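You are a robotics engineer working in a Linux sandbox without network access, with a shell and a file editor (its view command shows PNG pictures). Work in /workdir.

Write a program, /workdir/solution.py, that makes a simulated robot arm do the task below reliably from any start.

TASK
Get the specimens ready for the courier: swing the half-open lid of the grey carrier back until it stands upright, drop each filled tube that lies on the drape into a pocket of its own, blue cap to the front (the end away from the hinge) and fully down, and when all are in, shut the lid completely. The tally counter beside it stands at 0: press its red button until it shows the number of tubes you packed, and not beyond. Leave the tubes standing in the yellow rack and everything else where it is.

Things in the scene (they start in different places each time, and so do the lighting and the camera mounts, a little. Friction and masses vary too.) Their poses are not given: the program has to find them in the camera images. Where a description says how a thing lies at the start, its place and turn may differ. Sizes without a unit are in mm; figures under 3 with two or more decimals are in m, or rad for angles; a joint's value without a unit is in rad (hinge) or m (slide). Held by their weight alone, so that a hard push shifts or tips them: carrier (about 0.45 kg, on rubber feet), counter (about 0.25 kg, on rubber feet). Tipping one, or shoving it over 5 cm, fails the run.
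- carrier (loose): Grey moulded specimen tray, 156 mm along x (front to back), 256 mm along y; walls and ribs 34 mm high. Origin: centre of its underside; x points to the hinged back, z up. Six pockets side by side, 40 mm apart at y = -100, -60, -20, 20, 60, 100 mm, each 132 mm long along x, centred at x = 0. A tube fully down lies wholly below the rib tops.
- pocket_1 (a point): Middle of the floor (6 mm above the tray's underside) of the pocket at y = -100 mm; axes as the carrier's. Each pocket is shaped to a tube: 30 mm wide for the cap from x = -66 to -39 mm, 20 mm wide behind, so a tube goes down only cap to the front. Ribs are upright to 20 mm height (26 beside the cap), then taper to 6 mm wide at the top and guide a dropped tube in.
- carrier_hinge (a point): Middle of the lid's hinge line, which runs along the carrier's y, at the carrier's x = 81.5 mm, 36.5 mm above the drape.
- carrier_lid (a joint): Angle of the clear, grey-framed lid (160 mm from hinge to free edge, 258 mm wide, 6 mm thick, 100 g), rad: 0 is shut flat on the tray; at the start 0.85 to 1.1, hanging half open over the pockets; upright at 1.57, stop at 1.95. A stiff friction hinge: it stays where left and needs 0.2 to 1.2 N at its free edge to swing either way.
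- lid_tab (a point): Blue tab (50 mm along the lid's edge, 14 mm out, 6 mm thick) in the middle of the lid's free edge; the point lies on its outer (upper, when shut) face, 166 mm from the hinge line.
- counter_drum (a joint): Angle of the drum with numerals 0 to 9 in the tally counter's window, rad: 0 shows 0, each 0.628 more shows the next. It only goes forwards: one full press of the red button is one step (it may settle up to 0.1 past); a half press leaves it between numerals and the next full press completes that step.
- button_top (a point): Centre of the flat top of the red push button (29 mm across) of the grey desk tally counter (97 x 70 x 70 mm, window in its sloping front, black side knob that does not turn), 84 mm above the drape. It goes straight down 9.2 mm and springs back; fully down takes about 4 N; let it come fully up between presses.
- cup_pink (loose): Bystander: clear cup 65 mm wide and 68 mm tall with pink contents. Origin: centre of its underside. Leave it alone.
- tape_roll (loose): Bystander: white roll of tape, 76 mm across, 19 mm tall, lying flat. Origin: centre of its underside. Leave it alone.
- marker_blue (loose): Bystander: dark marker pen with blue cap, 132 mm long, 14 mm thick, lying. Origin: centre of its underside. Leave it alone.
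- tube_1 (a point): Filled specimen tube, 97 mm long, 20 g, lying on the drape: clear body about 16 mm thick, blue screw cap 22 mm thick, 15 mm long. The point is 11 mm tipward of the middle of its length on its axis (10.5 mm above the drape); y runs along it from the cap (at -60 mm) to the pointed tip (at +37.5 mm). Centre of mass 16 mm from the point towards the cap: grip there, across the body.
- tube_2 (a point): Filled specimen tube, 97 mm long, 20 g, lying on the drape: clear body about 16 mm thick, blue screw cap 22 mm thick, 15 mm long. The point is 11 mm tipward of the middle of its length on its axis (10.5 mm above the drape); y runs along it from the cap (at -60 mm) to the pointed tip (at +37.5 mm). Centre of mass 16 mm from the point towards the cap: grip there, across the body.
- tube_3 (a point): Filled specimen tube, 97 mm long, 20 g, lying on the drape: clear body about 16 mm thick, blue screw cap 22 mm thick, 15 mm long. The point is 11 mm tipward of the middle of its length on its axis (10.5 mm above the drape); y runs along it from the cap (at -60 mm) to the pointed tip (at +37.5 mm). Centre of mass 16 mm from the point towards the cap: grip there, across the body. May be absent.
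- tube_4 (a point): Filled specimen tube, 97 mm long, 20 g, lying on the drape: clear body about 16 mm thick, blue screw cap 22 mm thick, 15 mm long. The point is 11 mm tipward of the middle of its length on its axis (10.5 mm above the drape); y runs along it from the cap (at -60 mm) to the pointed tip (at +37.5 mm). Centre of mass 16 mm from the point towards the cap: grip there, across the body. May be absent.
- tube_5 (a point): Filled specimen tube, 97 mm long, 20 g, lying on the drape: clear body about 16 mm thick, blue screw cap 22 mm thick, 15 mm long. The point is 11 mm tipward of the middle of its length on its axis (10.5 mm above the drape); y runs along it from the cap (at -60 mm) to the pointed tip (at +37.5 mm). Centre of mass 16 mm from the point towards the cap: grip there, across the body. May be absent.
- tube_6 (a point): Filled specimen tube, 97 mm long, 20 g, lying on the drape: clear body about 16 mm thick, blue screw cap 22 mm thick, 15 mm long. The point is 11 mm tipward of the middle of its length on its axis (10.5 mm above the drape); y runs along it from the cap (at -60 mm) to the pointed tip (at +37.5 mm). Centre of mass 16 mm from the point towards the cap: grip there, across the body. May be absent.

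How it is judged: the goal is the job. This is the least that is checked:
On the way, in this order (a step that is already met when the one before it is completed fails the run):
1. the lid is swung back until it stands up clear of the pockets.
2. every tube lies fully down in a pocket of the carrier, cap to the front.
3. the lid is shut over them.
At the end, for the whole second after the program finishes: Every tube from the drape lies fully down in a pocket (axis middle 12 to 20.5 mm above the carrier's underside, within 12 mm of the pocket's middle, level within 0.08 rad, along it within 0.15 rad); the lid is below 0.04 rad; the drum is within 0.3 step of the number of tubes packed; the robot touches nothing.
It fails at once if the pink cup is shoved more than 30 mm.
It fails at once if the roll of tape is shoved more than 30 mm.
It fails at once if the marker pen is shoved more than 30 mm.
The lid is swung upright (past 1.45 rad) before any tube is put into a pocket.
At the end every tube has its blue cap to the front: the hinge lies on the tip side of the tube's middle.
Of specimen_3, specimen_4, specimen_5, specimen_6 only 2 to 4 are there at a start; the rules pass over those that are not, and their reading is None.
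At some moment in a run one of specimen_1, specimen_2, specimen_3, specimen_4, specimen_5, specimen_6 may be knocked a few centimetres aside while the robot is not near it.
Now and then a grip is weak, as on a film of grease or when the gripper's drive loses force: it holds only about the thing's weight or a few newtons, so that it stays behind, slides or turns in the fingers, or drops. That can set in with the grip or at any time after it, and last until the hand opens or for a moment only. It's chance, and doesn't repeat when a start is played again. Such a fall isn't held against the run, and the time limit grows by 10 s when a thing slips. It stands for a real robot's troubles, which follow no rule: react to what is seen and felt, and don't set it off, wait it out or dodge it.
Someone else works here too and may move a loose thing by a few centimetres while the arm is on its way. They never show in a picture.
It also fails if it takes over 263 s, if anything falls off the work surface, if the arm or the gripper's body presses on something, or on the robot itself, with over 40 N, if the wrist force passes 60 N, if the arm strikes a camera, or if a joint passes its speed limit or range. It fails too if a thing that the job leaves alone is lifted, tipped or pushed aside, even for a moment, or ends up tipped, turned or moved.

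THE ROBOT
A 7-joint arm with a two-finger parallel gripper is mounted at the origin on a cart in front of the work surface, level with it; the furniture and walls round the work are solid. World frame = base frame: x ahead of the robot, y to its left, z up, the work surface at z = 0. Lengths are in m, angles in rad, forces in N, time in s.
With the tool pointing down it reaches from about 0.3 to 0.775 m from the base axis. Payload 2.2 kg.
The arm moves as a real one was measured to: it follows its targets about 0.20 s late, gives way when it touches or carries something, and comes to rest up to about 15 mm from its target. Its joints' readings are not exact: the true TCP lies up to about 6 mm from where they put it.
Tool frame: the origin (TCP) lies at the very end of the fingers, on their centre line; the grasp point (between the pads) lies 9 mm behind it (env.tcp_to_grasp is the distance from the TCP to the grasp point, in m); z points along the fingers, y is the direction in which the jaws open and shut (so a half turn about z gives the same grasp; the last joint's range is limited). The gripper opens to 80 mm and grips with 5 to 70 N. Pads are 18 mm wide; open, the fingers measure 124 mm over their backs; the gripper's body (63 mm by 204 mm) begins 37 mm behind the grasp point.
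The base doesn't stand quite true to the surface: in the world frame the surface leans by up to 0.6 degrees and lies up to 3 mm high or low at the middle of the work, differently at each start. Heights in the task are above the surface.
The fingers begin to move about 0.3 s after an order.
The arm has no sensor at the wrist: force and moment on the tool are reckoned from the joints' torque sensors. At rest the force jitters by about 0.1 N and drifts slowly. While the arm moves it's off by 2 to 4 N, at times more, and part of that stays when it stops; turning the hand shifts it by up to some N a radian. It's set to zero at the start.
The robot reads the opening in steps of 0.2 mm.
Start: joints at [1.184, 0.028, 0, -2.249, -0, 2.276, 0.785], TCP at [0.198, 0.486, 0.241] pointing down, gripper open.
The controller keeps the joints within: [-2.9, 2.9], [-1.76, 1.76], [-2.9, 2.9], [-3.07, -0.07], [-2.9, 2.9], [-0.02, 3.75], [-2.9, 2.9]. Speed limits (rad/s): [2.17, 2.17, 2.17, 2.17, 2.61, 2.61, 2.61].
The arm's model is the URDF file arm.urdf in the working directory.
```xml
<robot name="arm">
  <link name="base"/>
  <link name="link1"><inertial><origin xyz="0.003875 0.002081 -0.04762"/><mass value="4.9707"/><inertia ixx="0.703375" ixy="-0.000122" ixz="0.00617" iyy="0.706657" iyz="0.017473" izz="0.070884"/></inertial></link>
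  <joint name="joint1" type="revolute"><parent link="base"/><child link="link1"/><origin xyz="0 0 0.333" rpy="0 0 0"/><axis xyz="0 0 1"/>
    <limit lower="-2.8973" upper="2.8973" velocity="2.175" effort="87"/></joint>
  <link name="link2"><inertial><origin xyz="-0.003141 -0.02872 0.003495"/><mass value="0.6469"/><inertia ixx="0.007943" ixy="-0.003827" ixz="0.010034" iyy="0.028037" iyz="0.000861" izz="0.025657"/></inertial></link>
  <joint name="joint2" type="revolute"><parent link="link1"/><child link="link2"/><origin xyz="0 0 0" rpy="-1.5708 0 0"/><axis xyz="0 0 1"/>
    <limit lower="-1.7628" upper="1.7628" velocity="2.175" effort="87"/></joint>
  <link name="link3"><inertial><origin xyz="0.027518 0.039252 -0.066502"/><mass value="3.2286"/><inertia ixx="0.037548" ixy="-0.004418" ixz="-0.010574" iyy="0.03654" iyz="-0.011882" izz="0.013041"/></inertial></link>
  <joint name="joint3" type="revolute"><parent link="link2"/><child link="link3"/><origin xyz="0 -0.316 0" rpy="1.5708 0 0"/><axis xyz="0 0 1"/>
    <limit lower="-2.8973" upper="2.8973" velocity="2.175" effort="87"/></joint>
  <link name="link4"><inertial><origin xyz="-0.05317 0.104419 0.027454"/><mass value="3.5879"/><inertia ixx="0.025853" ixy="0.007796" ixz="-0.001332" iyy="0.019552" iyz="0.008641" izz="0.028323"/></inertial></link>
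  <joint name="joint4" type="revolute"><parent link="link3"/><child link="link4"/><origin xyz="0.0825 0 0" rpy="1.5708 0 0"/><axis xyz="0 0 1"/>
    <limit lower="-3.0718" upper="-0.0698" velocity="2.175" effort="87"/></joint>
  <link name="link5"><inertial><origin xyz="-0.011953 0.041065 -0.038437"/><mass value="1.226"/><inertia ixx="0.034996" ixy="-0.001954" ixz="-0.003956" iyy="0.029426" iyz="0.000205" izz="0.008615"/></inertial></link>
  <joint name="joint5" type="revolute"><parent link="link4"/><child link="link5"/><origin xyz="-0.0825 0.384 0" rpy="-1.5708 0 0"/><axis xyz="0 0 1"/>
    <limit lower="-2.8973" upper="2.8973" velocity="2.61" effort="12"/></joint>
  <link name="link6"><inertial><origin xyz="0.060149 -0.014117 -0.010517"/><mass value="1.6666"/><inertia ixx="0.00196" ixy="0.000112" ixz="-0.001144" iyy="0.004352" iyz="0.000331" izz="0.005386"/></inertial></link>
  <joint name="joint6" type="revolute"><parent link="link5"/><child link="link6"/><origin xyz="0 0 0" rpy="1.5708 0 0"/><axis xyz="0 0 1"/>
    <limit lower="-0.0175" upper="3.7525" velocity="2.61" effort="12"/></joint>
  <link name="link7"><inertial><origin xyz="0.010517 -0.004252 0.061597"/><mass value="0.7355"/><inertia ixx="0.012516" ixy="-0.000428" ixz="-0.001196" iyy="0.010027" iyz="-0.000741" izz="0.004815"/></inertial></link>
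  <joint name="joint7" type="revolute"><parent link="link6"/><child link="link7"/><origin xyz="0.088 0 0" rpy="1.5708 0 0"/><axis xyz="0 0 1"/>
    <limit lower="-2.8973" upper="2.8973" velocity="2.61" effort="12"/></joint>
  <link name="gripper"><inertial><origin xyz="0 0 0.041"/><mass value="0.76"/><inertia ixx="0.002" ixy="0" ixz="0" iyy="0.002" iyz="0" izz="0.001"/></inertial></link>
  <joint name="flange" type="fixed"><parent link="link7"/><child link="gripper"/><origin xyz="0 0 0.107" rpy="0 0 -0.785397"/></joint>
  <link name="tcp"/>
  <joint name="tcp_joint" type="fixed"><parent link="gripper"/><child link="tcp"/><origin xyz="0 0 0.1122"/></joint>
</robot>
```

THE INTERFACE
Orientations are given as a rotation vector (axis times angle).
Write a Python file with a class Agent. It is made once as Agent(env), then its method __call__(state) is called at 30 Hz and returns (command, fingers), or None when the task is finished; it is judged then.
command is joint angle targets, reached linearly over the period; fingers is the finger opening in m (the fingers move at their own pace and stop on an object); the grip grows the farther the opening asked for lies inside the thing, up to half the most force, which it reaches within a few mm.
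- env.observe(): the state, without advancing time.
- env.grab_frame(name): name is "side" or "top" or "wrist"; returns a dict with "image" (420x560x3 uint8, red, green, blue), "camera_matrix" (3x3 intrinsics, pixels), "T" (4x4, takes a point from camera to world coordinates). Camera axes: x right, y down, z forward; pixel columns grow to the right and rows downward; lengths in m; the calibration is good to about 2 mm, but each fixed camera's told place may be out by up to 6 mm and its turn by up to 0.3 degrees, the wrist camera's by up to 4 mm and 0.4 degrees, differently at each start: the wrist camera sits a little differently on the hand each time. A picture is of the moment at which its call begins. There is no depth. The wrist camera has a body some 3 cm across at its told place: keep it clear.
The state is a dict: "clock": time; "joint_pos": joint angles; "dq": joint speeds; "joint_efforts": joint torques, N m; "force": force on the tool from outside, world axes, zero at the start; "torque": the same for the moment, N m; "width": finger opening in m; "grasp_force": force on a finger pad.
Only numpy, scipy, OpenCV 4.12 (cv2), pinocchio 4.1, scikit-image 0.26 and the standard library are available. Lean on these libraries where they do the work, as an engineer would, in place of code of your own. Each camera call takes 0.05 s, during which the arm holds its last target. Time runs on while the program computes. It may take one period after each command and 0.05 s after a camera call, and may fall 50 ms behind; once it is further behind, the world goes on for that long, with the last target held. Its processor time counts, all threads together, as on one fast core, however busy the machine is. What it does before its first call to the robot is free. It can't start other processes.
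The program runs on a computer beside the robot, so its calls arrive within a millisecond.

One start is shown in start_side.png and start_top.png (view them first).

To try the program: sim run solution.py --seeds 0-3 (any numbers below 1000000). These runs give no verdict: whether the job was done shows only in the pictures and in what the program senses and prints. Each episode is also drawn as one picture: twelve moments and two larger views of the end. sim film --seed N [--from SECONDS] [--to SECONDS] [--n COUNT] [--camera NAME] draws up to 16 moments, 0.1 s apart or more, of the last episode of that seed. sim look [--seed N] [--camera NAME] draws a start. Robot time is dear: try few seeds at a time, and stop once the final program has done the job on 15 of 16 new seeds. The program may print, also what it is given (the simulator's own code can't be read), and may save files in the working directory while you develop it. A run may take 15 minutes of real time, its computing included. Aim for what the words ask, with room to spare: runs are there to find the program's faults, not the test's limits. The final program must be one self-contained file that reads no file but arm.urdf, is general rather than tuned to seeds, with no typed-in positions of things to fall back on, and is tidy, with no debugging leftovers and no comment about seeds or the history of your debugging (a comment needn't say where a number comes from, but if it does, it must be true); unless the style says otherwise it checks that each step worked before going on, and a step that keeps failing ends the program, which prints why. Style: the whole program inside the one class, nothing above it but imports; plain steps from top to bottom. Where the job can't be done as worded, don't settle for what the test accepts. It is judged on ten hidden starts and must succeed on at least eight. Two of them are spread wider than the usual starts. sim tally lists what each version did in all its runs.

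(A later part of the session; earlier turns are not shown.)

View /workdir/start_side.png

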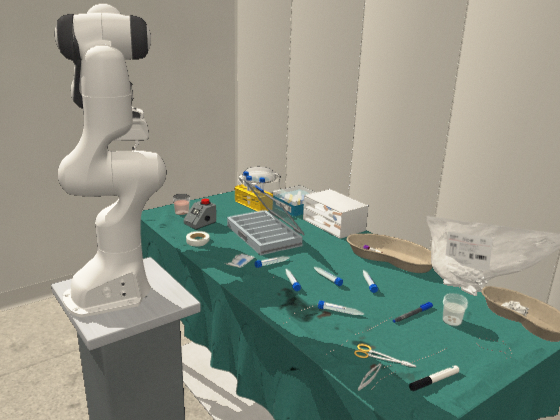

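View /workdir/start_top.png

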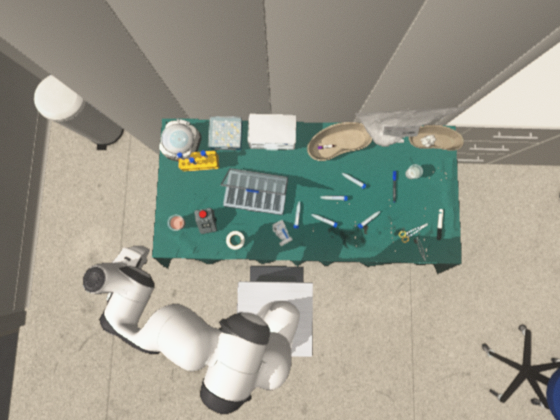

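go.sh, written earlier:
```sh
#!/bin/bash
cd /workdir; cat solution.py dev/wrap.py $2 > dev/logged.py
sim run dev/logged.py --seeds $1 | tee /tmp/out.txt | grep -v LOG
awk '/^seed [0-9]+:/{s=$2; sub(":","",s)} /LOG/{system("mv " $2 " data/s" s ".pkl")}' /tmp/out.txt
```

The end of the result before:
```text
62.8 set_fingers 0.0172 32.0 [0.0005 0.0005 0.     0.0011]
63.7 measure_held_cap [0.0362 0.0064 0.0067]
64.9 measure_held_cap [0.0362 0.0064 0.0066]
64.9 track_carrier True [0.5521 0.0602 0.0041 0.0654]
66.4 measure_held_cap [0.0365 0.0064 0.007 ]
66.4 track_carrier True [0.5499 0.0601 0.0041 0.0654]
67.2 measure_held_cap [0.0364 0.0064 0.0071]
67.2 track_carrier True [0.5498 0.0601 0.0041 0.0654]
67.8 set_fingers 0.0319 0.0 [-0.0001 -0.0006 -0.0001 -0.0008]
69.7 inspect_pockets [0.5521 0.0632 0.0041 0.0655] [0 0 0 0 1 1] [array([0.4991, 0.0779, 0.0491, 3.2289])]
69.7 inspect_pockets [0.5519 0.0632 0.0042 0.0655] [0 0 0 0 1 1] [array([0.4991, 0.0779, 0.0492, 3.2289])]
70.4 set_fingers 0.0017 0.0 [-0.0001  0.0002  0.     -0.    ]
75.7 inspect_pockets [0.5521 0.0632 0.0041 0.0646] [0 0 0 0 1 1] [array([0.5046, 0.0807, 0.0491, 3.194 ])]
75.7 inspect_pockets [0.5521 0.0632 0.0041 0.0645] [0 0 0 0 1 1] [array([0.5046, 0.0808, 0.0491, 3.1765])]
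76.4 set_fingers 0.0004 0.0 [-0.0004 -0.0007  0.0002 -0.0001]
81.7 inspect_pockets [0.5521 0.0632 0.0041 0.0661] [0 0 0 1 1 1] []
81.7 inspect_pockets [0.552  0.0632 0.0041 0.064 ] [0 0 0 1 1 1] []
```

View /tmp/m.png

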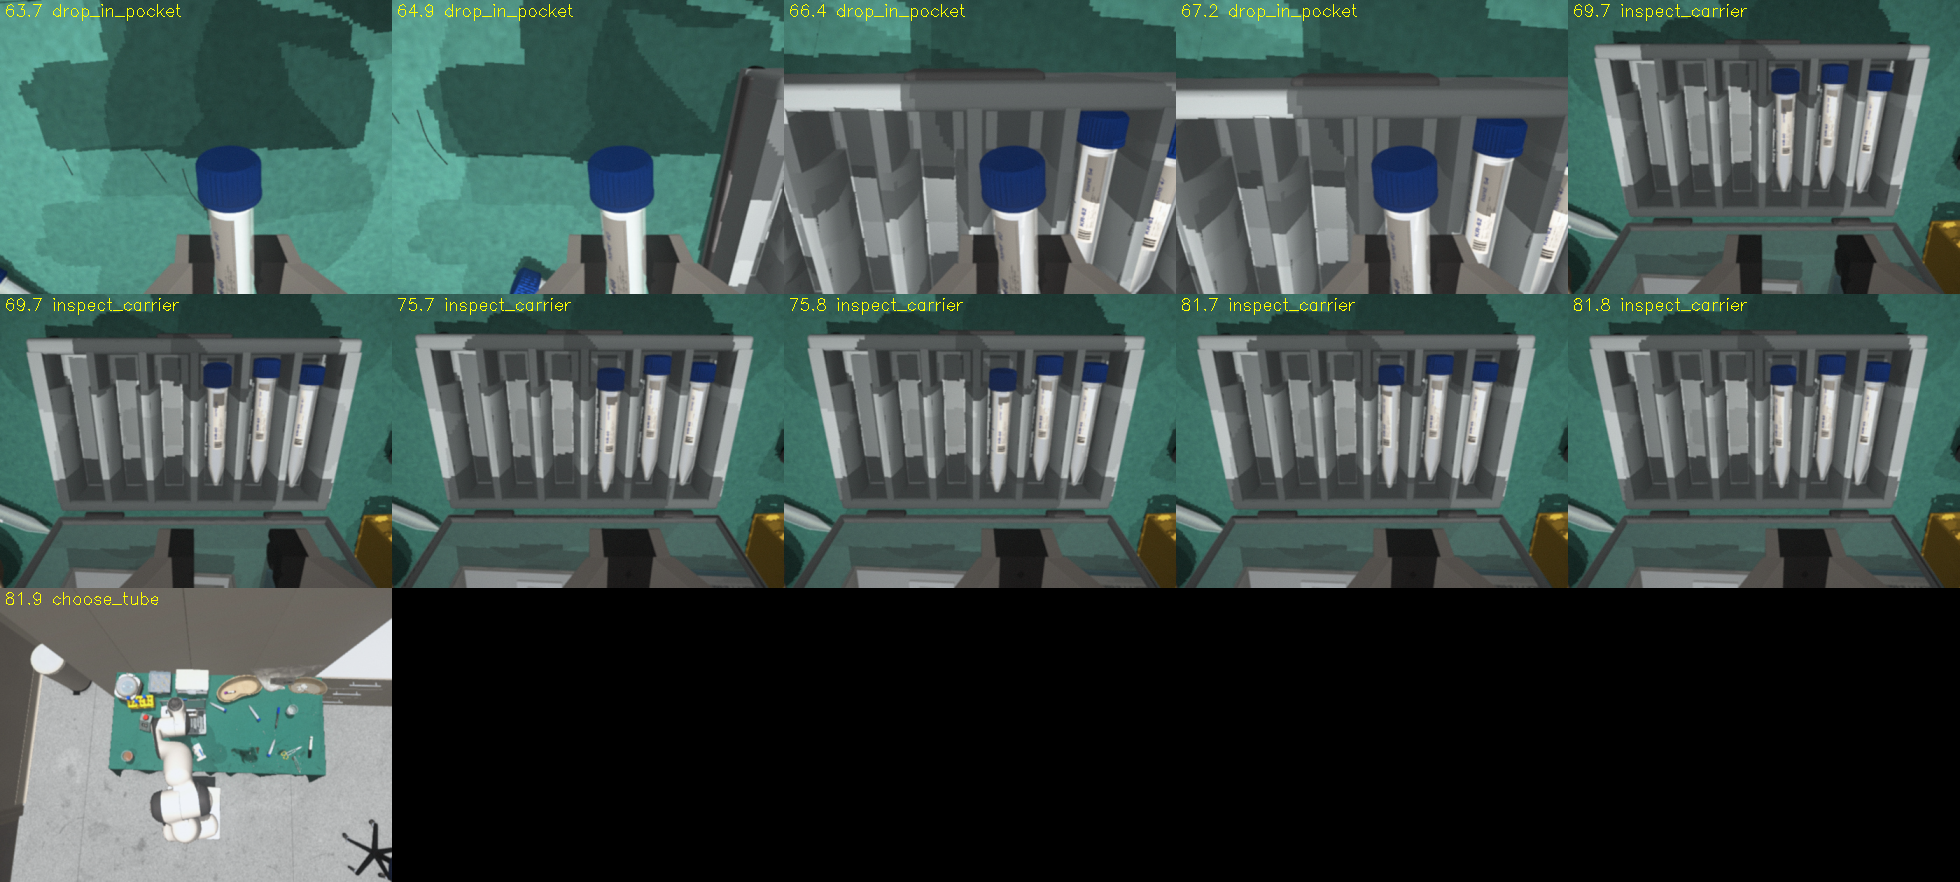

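```bash
cd /workdir && cat > /tmp/t8.py <<'E'
import sys; sys.path.insert(0,'dev')
from off import *
for s in (18,3001,72,91,41,42,45,96,1001,11,38,12,15,22):
    F,L,N=load(s)
    caps=np.array([[float(x) for x in n.split('[')[1].strip(' ]').split()] for n in N if 'measure_held' in n])
    fs=[f for f in F if f['by']=='inspect_carrier' and a.hand_pose(f['st'])[2]<.2]
    st=set()
    for f in fs:
        v=replay(f)
        try: a.carrier=a.fit_carrier(v,a.carrier,[0,1,2,3])
        except RuntimeError: continue
        for t in a.sort_carried_tubes(v)[1]: st.add((round(f['st']['clock']),round(a.to_local(a.carrier,t[:3])[0]*1e3)))
    T=[t for t in a.find_tubes(v,a.carrier[2]+a.SEAT_Z,contrast=-np.inf) if a.on_carrier(t[:3],0)]
    print(s,'held',np.round(np.median(caps,0)*1e3,1),np.round(caps[:,2].min()*1e3),np.round(caps[:,2].max()*1e3),'seat',[round(a.to_local(a.carrier,t[:3])[0]*1e3) for t in T],'area',[round(float(np.sum(a.sample(v,"blue",a.grid(t,.017,.0005,t[2]))>.14)*.0005**2/(.022*.015)),2) for t in T],sorted(st))
E
python3 /tmp/t8.py
```

```text
18 held [32.  -0.2  7.8] -1.0 10.0 seat [-54, -52, -52, -52] area [1.01, 1.05, 1.03, 1.09] []
3001 held [32.2 -1.8 10.6] 1.0 12.0 seat [-51, -51, -51, -51, -50] area [1.1, 1.09, 1.16, 1.13, 1.19] []
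72 held [35.9  0.2  9.2] 9.0 10.0 seat [-53, -52, -53, -53, -52, -51] area [1.12, 1.06, 1.09, 1.09, 1.11, 1.1] []
91 held [34.  -1.   8.2] 7.0 9.0 seat [-54, -52, -53, -52, -52, -50] area [1.01, 1.09, 1.03, 1.17, 1.03, 1.22] []
41 held [36.8  1.   9.5] 8.0 11.0 seat [-52, -52, -52, -53, -52, -50] area [1.16, 1.12, 1.09, 1.11, 1.0, 1.2] []
42 held [33.8  2.4  7.4] 2.0 9.0 seat [-55, -54, -53, -52, -49, -47] area [1.08, 1.04, 1.17, 1.09, 1.03, 1.07] [(70, -52), (76, -46)]
45 held [34.9  1.3  6.3] 5.0 7.0 seat [-54, -53, -53, -53] area [1.05, 1.2, 1.1, 1.05] []
96 held [36.3 -1.4  5.4] 5.0 8.0 seat [-55, -54, -53, -52, -51] area [1.07, 1.05, 1.01, 1.11, 1.08] []
1001 held [35.3 -1.4  7. ] 6.0 8.0 seat [-55, -55, -52, -52] area [1.04, 1.07, 1.06, 1.05] []
11 held [34.4 -0.   6.5] 5.0 8.0 seat [-53, -53, -52, -52, -52, -52] area [1.06, 1.09, 1.15, 1.11, 1.07, 1.09] []
38 held [35.6 -0.4  8.2] 8.0 10.0 seat [-52, -51, -51, -51, -51, -50] area [1.14, 1.0, 1.03, 1.06, 1.12, 1.07] []
12 held [34.1  0.7  9. ] 8.0 10.0 seat [-55, -55, -55, -47] area [1.01, 1.0, 1.03, 1.08] [(36, -63), (36, -62), (64, -46), (86, -59)]
15 held [37.7  3.9  8.4] 8.0 10.0 seat [-53, -52, -52, -46] area [1.05, 1.03, 1.02, 1.06] []
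22 held [32.2 -0.1  5.7] 5.0 7.0 seat [-56, -55, -54, -52] area [1.03, 1.05, 1.12, 1.06] []
```

```bash
cd /workdir && python3 - <<'E'
exec(open('dev/ed.py').read())
rep("side = np.sign(x - self.SEAT_X)\n","side = np.sign(x - self.SEAT_X + 0.004)  # a cap on the pocket's shoulder lies low, so it seems further forward\n")
save()
E
awk 'length>120' solution.py; python3 -m py_compile solution.py; md5sum solution.py; sim run solution.py --seeds 4000-4003; python3 dev/ends.py 4000 4001 4002 4003
```

View /tmp/e.png

```text
e25e45f14a5cade9b5c9a2ed2f7d751e  solution.py
seed 4000: ran (108.13 s, 0.48 s of it while the program computed)
  peaks (forces smoothed over 0.04 s; joint_speed as a share of its limit): {'wrist_N': 13.22, 'joint_speed': 0.7}; upsets: ['specimen_4 knocked at 13.1 s', 'specimen_1 was moved 28 mm at 16.0 s']
  printed:
    Done: 4 tubes packed, lid shut, button pressed 4 times.
seed 4001: ran (155.33 s, 0.92 s of it while the program computed)
  peaks (forces smoothed over 0.04 s; joint_speed as a share of its limit): {'wrist_N': 11.32, 'joint_speed': 0.71}; upsets: ['specimen_2 knocked at 50.3 s']
  printed:
    Done: 6 tubes packed, lid shut, button pressed 6 times.
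seed 4002: ran (156.89 s, 0.68 s of it while the program computed)
  peaks (forces smoothed over 0.04 s; joint_speed as a share of its limit): {'wrist_N': 11.91, 'joint_speed': 0.7}; upsets: ['specimen_1 knocked at 11.0 s']
  printed:
    Done: 6 tubes packed, lid shut, button pressed 6 times.
seed 4003: ran (117.52 s, 1.54 s of it while the program computed)
  peaks (forces smoothed over 0.04 s; joint_speed as a share of its limit): {'wrist_N': 13.11, 'joint_speed': 0.7}; upsets: ['specimen_1 knocked at 17.9 s']
  printed:
    77 s, the carrier's outline is not to be seen.
    79 s, the carrier's outline is not to be seen.
    Done: 4 tubes packed, lid shut, button pressed 4 times.
seed 4000 drawn, picture: /workdir/pics/film_45_4000.png
seed 4001 drawn, picture: /workdir/pics/film_45_4001.png
seed 4002 drawn, picture: /workdir/pics/film_45_4002.png
seed 4003 drawn, picture: /workdir/pics/film_45_4003.png
4 run
```

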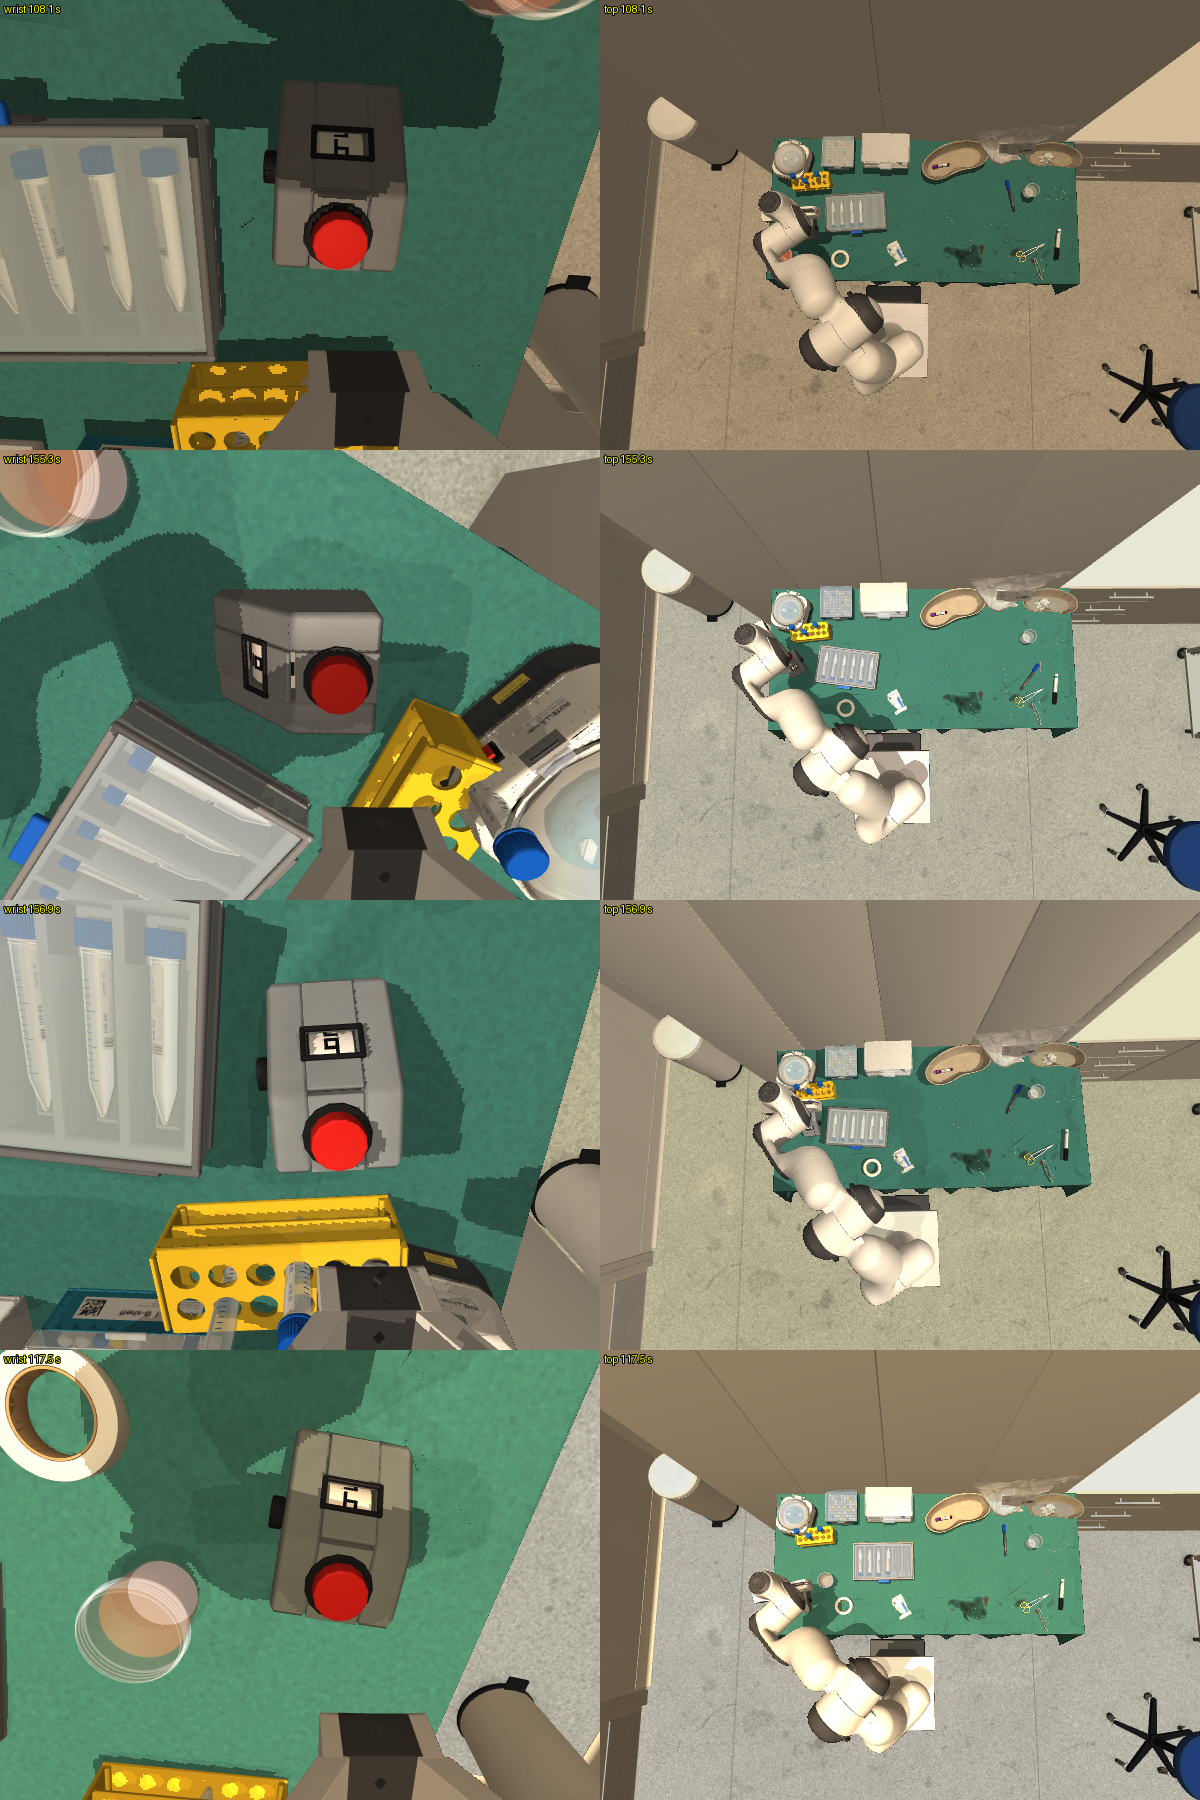

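```bash
cd /workdir && sim run solution.py --seeds 4004-4007; python3 dev/ends.py 4004 4005 4006 4007
```

View /tmp/e.png

```text
seed 4004: ran (202.12 s, 0.82 s of it while the program computed)
  peaks (forces smoothed over 0.04 s; joint_speed as a share of its limit): {'wrist_N': 12.94, 'joint_speed': 0.7}; upsets: ['specimen_1 was moved 32 mm at 7.4 s', 'specimen_4 knocked at 9.5 s']
  printed:
    Done: 6 tubes packed, lid shut, button pressed 6 times.
seed 4005: ran (121.2 s, 0.6 s of it while the program computed)
  peaks (forces smoothed over 0.04 s; joint_speed as a share of its limit): {'wrist_N': 13.13, 'joint_speed': 0.7}
  printed:
    Done: 5 tubes packed, lid shut, button pressed 5 times.
seed 4006: ran (159.79 s, 0.76 s of it while the program computed)
  peaks (forces smoothed over 0.04 s; joint_speed as a share of its limit): {'wrist_N': 11.7, 'joint_speed': 0.7}
  printed:
    Done: 6 tubes packed, lid shut, button pressed 6 times.
seed 4007: ran (132.54 s, 0.61 s of it while the program computed)
  peaks (forces smoothed over 0.04 s; joint_speed as a share of its limit): {'wrist_N': 12.85, 'joint_speed': 0.71}; upsets: ['specimen_1 was moved 26 mm at 18.0 s', 'specimen_4 knocked at 24.6 s']
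  printed:
    Done: 5 tubes packed, lid shut, button pressed 5 times.
seed 4004 drawn, picture: /workdir/pics/film_49_4004.png
seed 4005 drawn, picture: /workdir/pics/film_49_4005.png
seed 4006 drawn, picture: /workdir/pics/film_49_4006.png
seed 4007 drawn, picture: /workdir/pics/film_49_4007.png
4 run
```

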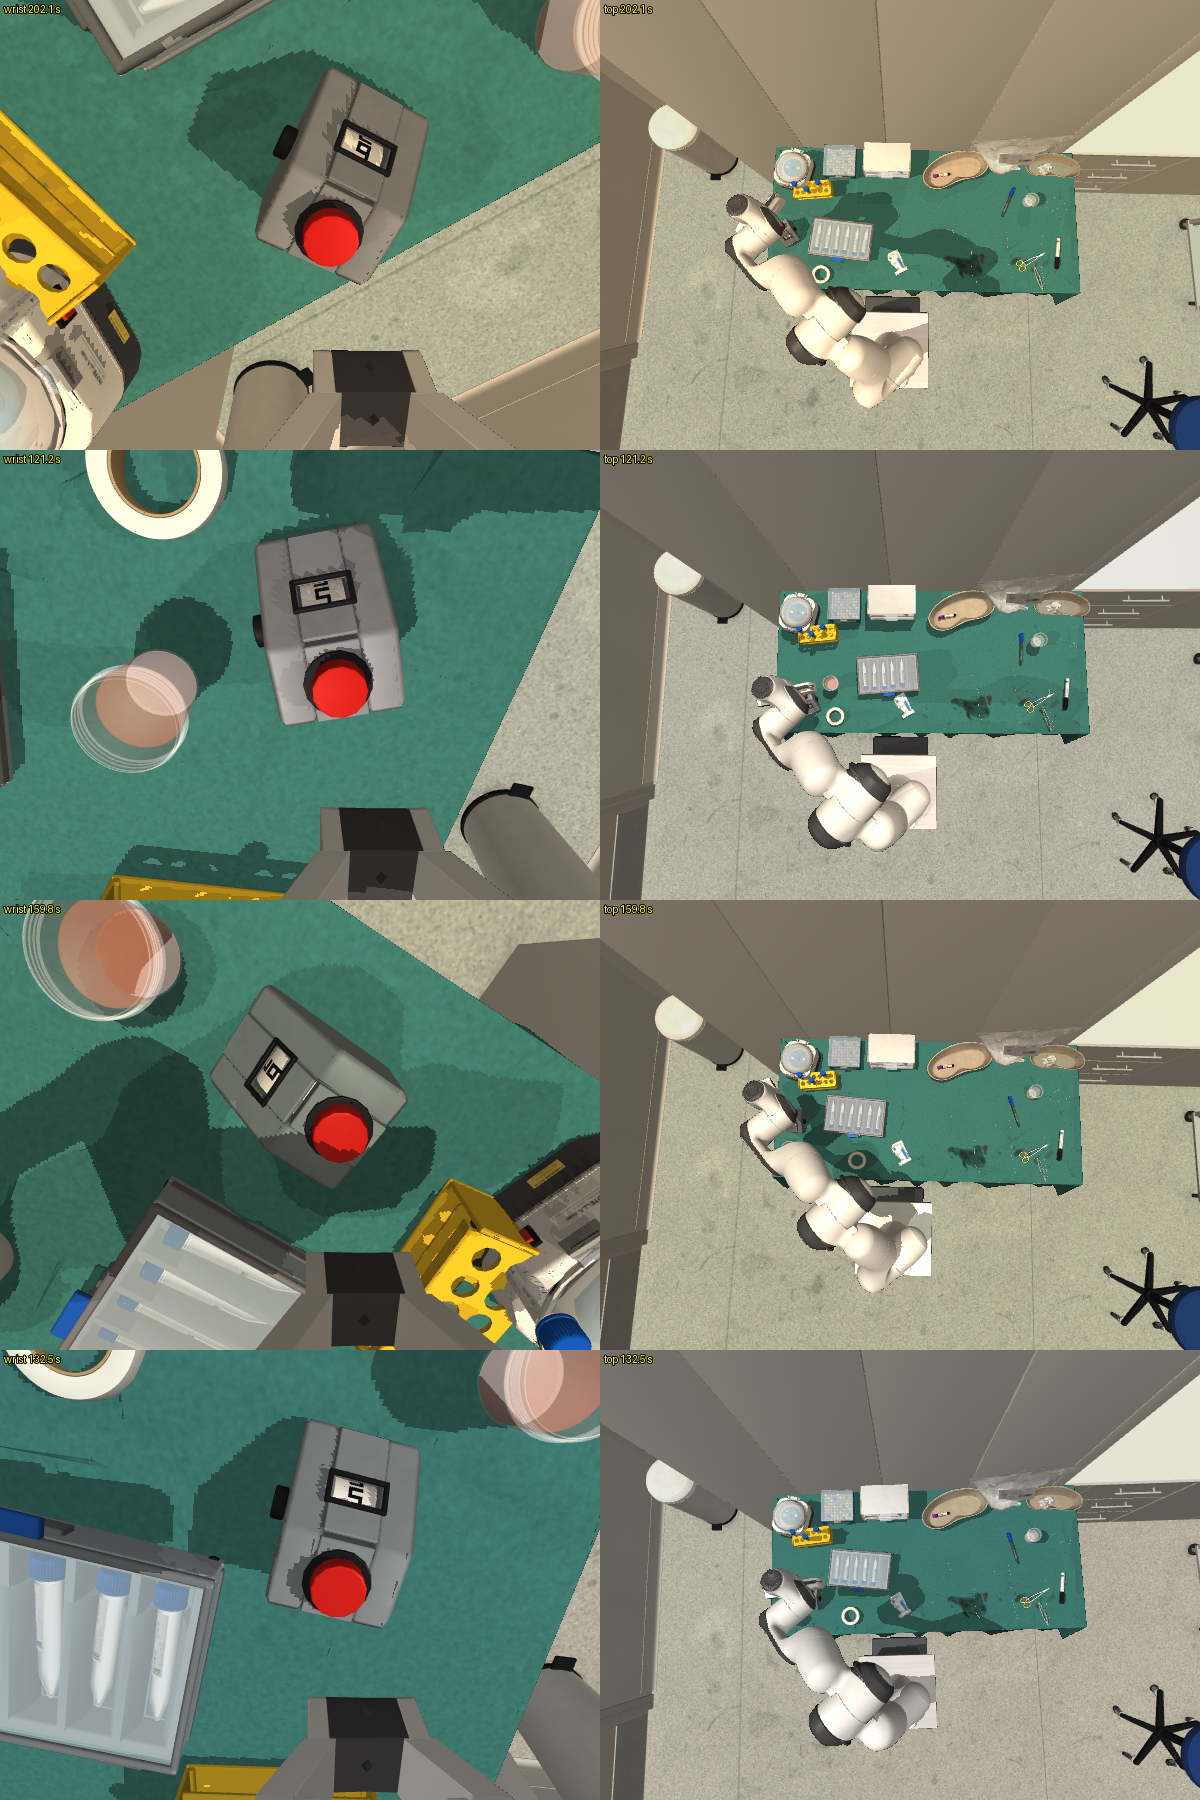

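```bash
cd /workdir && sim run solution.py --seeds 4008-4011; python3 dev/ends.py 4008 4009 4010 4011
```

View /tmp/e.png

```text
seed 4008: ran (143.81 s, 0.49 s of it while the program computed)
  peaks (forces smoothed over 0.04 s; joint_speed as a share of its limit): {'wrist_N': 11.76, 'joint_speed': 0.7}; upsets: ['specimen_3 knocked at 15.2 s']
  printed:
    115 s, shut lid: the lid stopped 6 mm from shut.
    Done: 5 tubes packed, lid shut, button pressed 5 times.
seed 4009: ran (130.87 s, 0.63 s of it while the program computed)
  peaks (forces smoothed over 0.04 s; joint_speed as a share of its limit): {'wrist_N': 12.91, 'joint_speed': 0.7}
  printed:
    Done: 5 tubes packed, lid shut, button pressed 5 times.
seed 4010: ran (179.07 s, 1.02 s of it while the program computed)
  peaks (forces smoothed over 0.04 s; joint_speed as a share of its limit): {'wrist_N': 13.59, 'joint_speed': 0.7}; upsets: ['specimen_1 was moved 19 mm at 6.0 s', 'specimen_2 knocked at 39.6 s']
  printed:
    Done: 6 tubes packed, lid shut, button pressed 6 times.
seed 4011: ran (39.64 s, 5.14 s of it while the program computed)
  peaks (forces smoothed over 0.04 s; joint_speed as a share of its limit): {'wrist_N': 1.64, 'joint_speed': 0.7}
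  printed:
    11 s, clear behind lid: a tube lies where the hand has no room.
    24 s, clear behind lid: a tube lies where the hand has no room.
    37 s, clear behind lid: a tube lies where the hand has no room.
    Giving up: 'clear behind lid' failed 3 times, lastly because a tube lies where the hand has no room.
seed 4008 drawn, picture: /workdir/pics/film_53_4008.png
seed 4009 drawn, picture: /workdir/pics/film_53_4009.png
seed 4010 drawn, picture: /workdir/pics/film_53_4010.png
seed 4011 drawn, picture: /workdir/pics/film_53_4011.png
4 run
```

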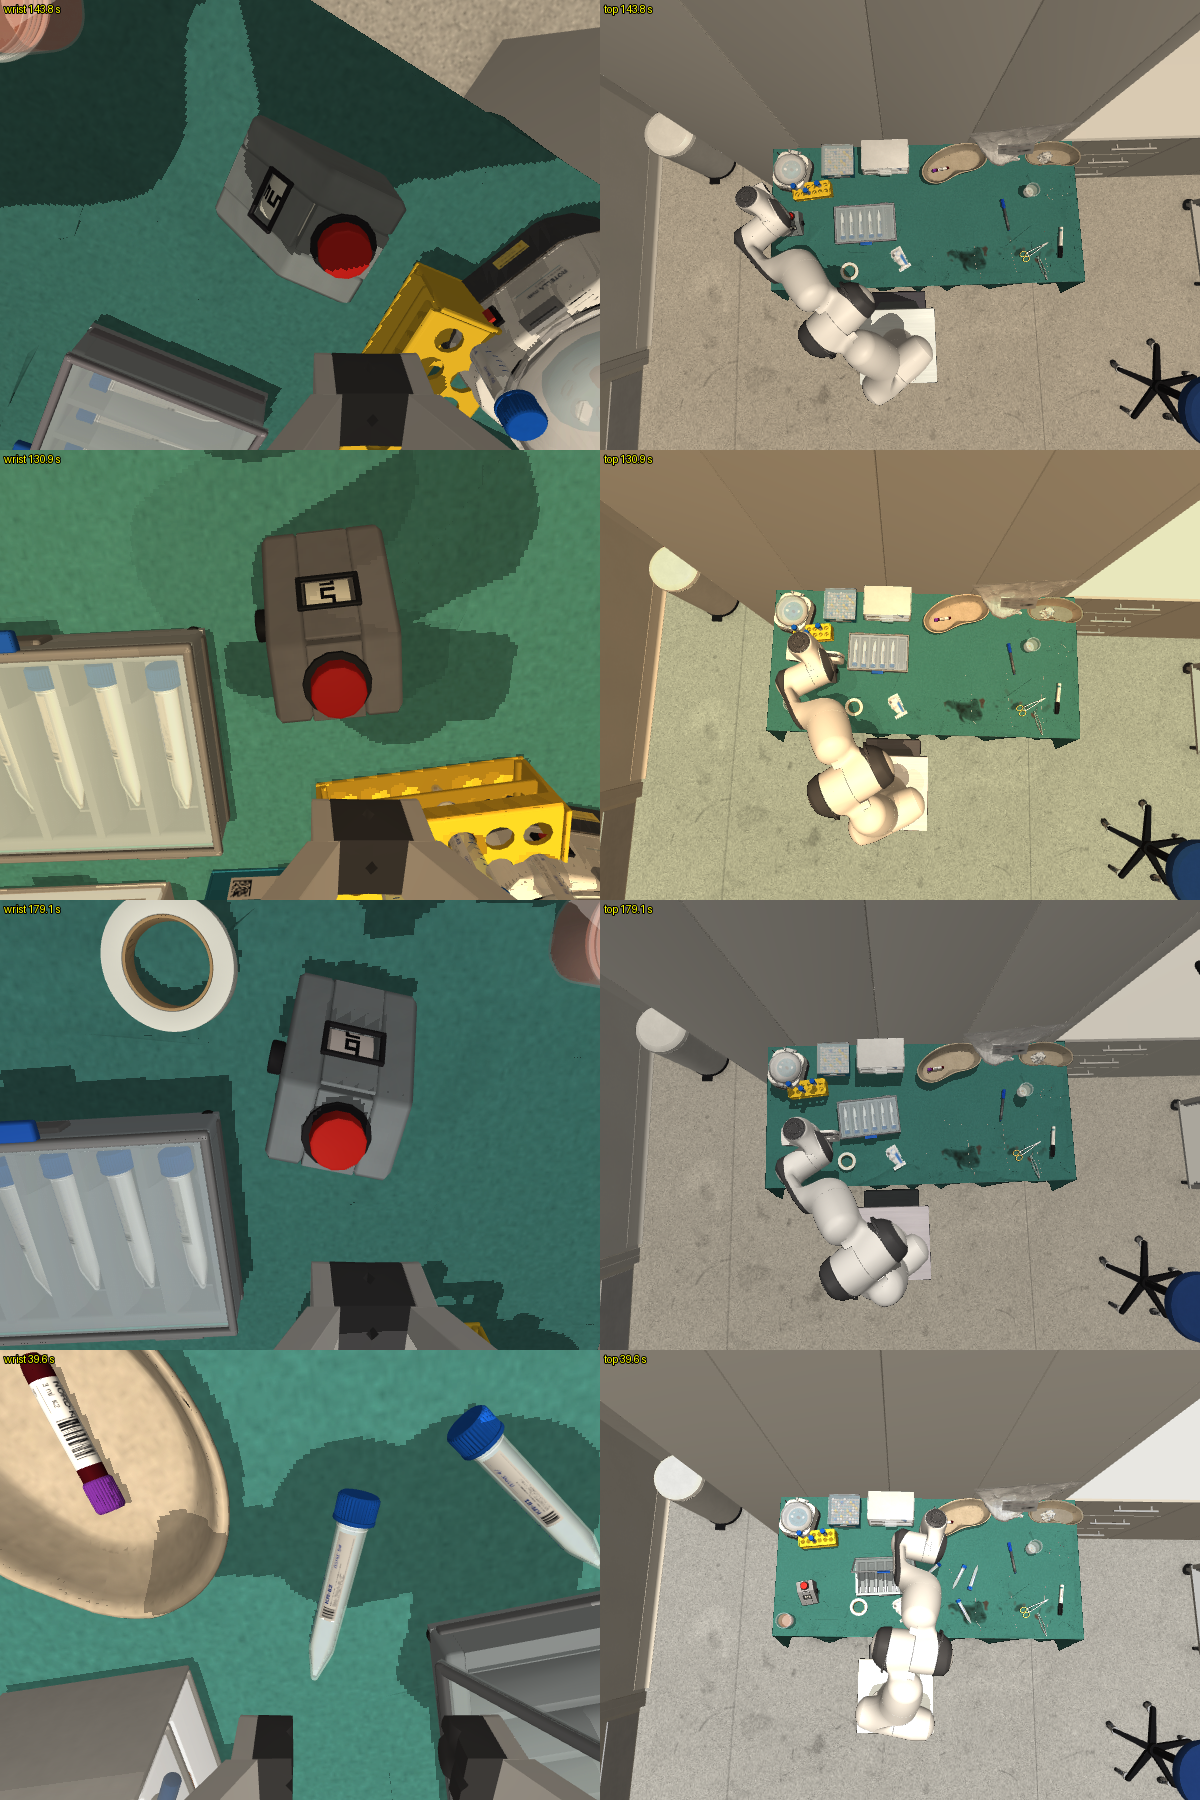

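```bash
cd /workdir && sed -i "s/>36/>12/" dev/stop.py && dev/go.sh 4011 dev/stop.py; sim film --seed 4008 --from 111 --to 126 --n 12 --camera wrist; cat > /tmp/t9.py <<'E'
import sys,time; sys.path.insert(0,'dev')
from off import *
F,L,N=load(4011)
env.f['top'],env.f['side']=F[0],F[1]; a.survey(); a.camera_shift=F[-1]['camera_shift']; top=a.look('top'); a.scenery+=a.camera_shift; a.clutter+=a.camera_shift
S=2.5
xs,ys=np.arange(.86,.42,-.001/S),np.arange(.12,-.40,-.001/S)
P=lambda p:np.c_[(.12-p[:,1])*1e3*S,(.86-p[:,0])*1e3*S].astype(np.int32)
o=cv2.remap(F[0]['image'],a.project(top,np.stack(np.broadcast_arrays(xs[:,None],ys,.01),-1)).astype(np.float32),None,2)
for f in F:
    if f['by']=='sight':
        v=replay(f); a.pose=v['hand']; a.opening=.04
        t=a.nearest(a.find_loose_tubes(v),v['hand'],.08); cl=a.find_clutter(v,t,.17); print(f['st']['clock'],t,a.carrier,a.lid)
        for lid in (0.3,0.5,.7,a.lid,1.3,1.62): print('  ',lid,a.plan_grip(t,cl,lid)[::3],a.plan_grip(t,cl[:0],lid)[::3])
        t0=time.time(); print(a.plan_nudge(t,cl),a.plan_nudge(t,cl[:0]),time.time()-t0)
ob=a.obstacles()
for p,z in zip(P(ob),ob[:,2]): cv2.circle(o,p.tolist(),2,(255,0,0) if z>.045 else (0,0,255),-1)
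for p in P(cl): cv2.circle(o,p.tolist(),1,(0,0,0),-1)
c,g_,w,b=a.plan_grip(t,cl)
for x,y,hx,hy in ((0,0,.032,.102),(0,0,.009,w/2+.015),(.083,.019,.015,.015)): cv2.polylines(o,[P(a.to_world(g_,[[x+i*hx,y+j*hy,0] for i,j in((1,1),(1,-1),(-1,-1),(-1,1))]))],True,(255,255,0),2)
cv2.imwrite('/tmp/m.png',o[...,::-1])
E
python3 /tmp/t9.py
```

View /tmp/m.png

View /workdir/pics/part_6_4008.png

```text
seed 4011: ran (13.58 s, 1.87 s of it while the program computed)
  peaks (forces smoothed over 0.04 s; joint_speed as a share of its limit): {'wrist_N': 1.61, 'joint_speed': 0.7}
  printed:
    11 s, clear behind lid: a tube lies where the hand has no room.
seed 4011 drawn, picture: /workdir/pics/film_54_4011.png
1 run
picture: /workdir/pics/part_6_4008.png
10.7333 [ 0.6263 -0.1574  0.0119  4.3633] [0.513  0.0468 0.0009 0.0533] 1.0399999999999994
   0.3 (np.float64(1.0), np.float64(0.0)) (np.float64(1.0), np.float64(0.0))
   0.5 (np.float64(1.0), np.float64(0.0)) (np.float64(1.0), np.float64(0.0))
   0.7 (np.float64(1.0), np.float64(0.0)) (np.float64(1.0), np.float64(0.0))
   1.0399999999999994 (np.float64(9.140805815360313), np.float64(0.014484676358933857)) (np.float64(9.140805815360313), np.float64(0.014484676358933857))
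   1.3 (np.float64(18.40158580005038), np.float64(0.030669309666750633)) (np.float64(18.40158580005038), np.float64(0.030669309666750633))
   1.62 (np.float64(14.171002536809388), np.float64(0.022535004228015645)) (np.float64(14.171002536809388), np.float64(0.022535004228015645))
None None 2.1568706035614014
```

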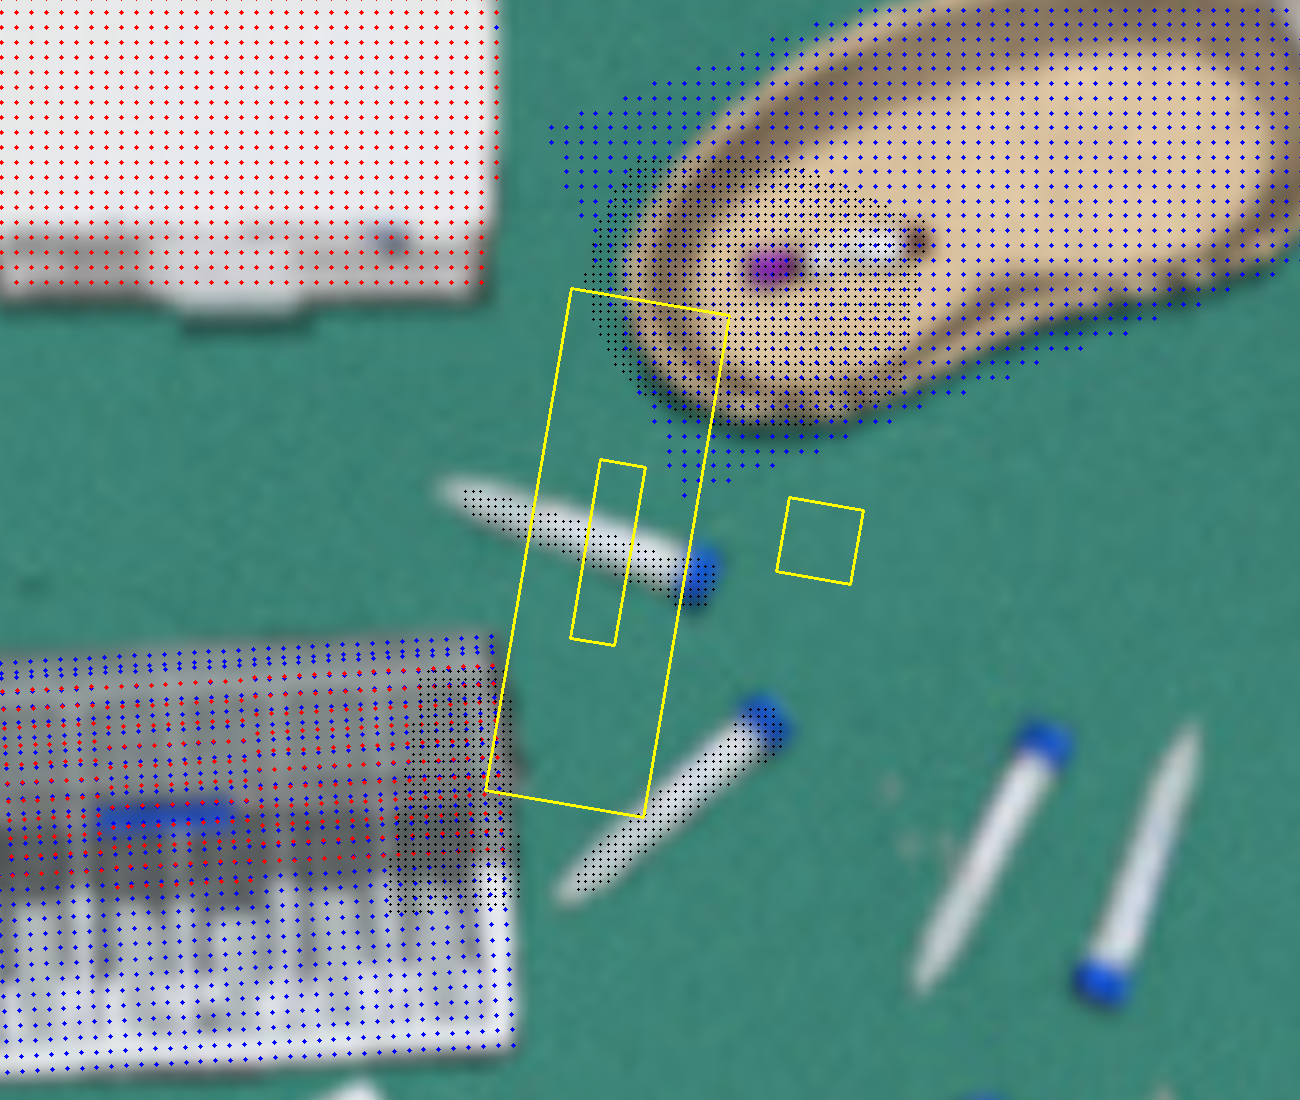

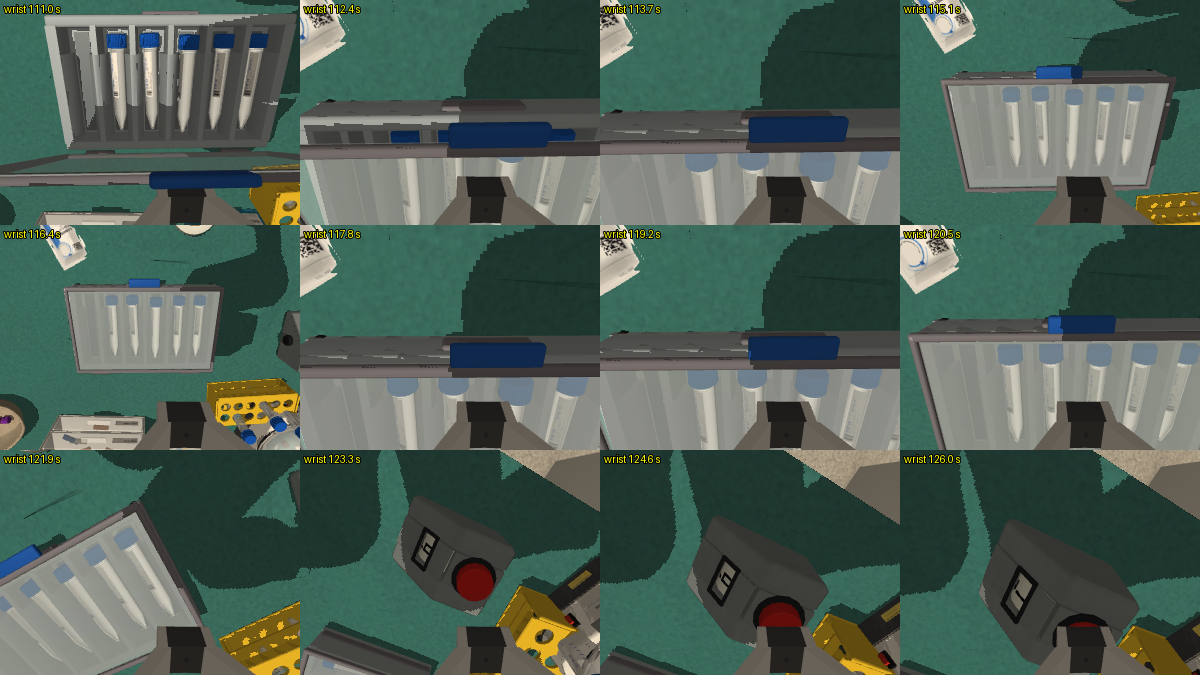

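```bash
cd /workdir && sim film --seed 4008 --from 115.0 --to 120.8 --n 2 --camera wrist; sim film --seed 4008 --from 56 --to 72 --n 12 --camera wrist; sim film --seed 4008 --from 104.5 --to 106.5 --n 4 --camera wrist
```

View /workdir/pics/part_7_4008.png

View /workdir/pics/part_8_4008.png

View /workdir/pics/part_9_4008.png

```text
picture: /workdir/pics/part_7_4008.png
picture: /workdir/pics/part_8_4008.png
picture: /workdir/pics/part_9_4008.png
```

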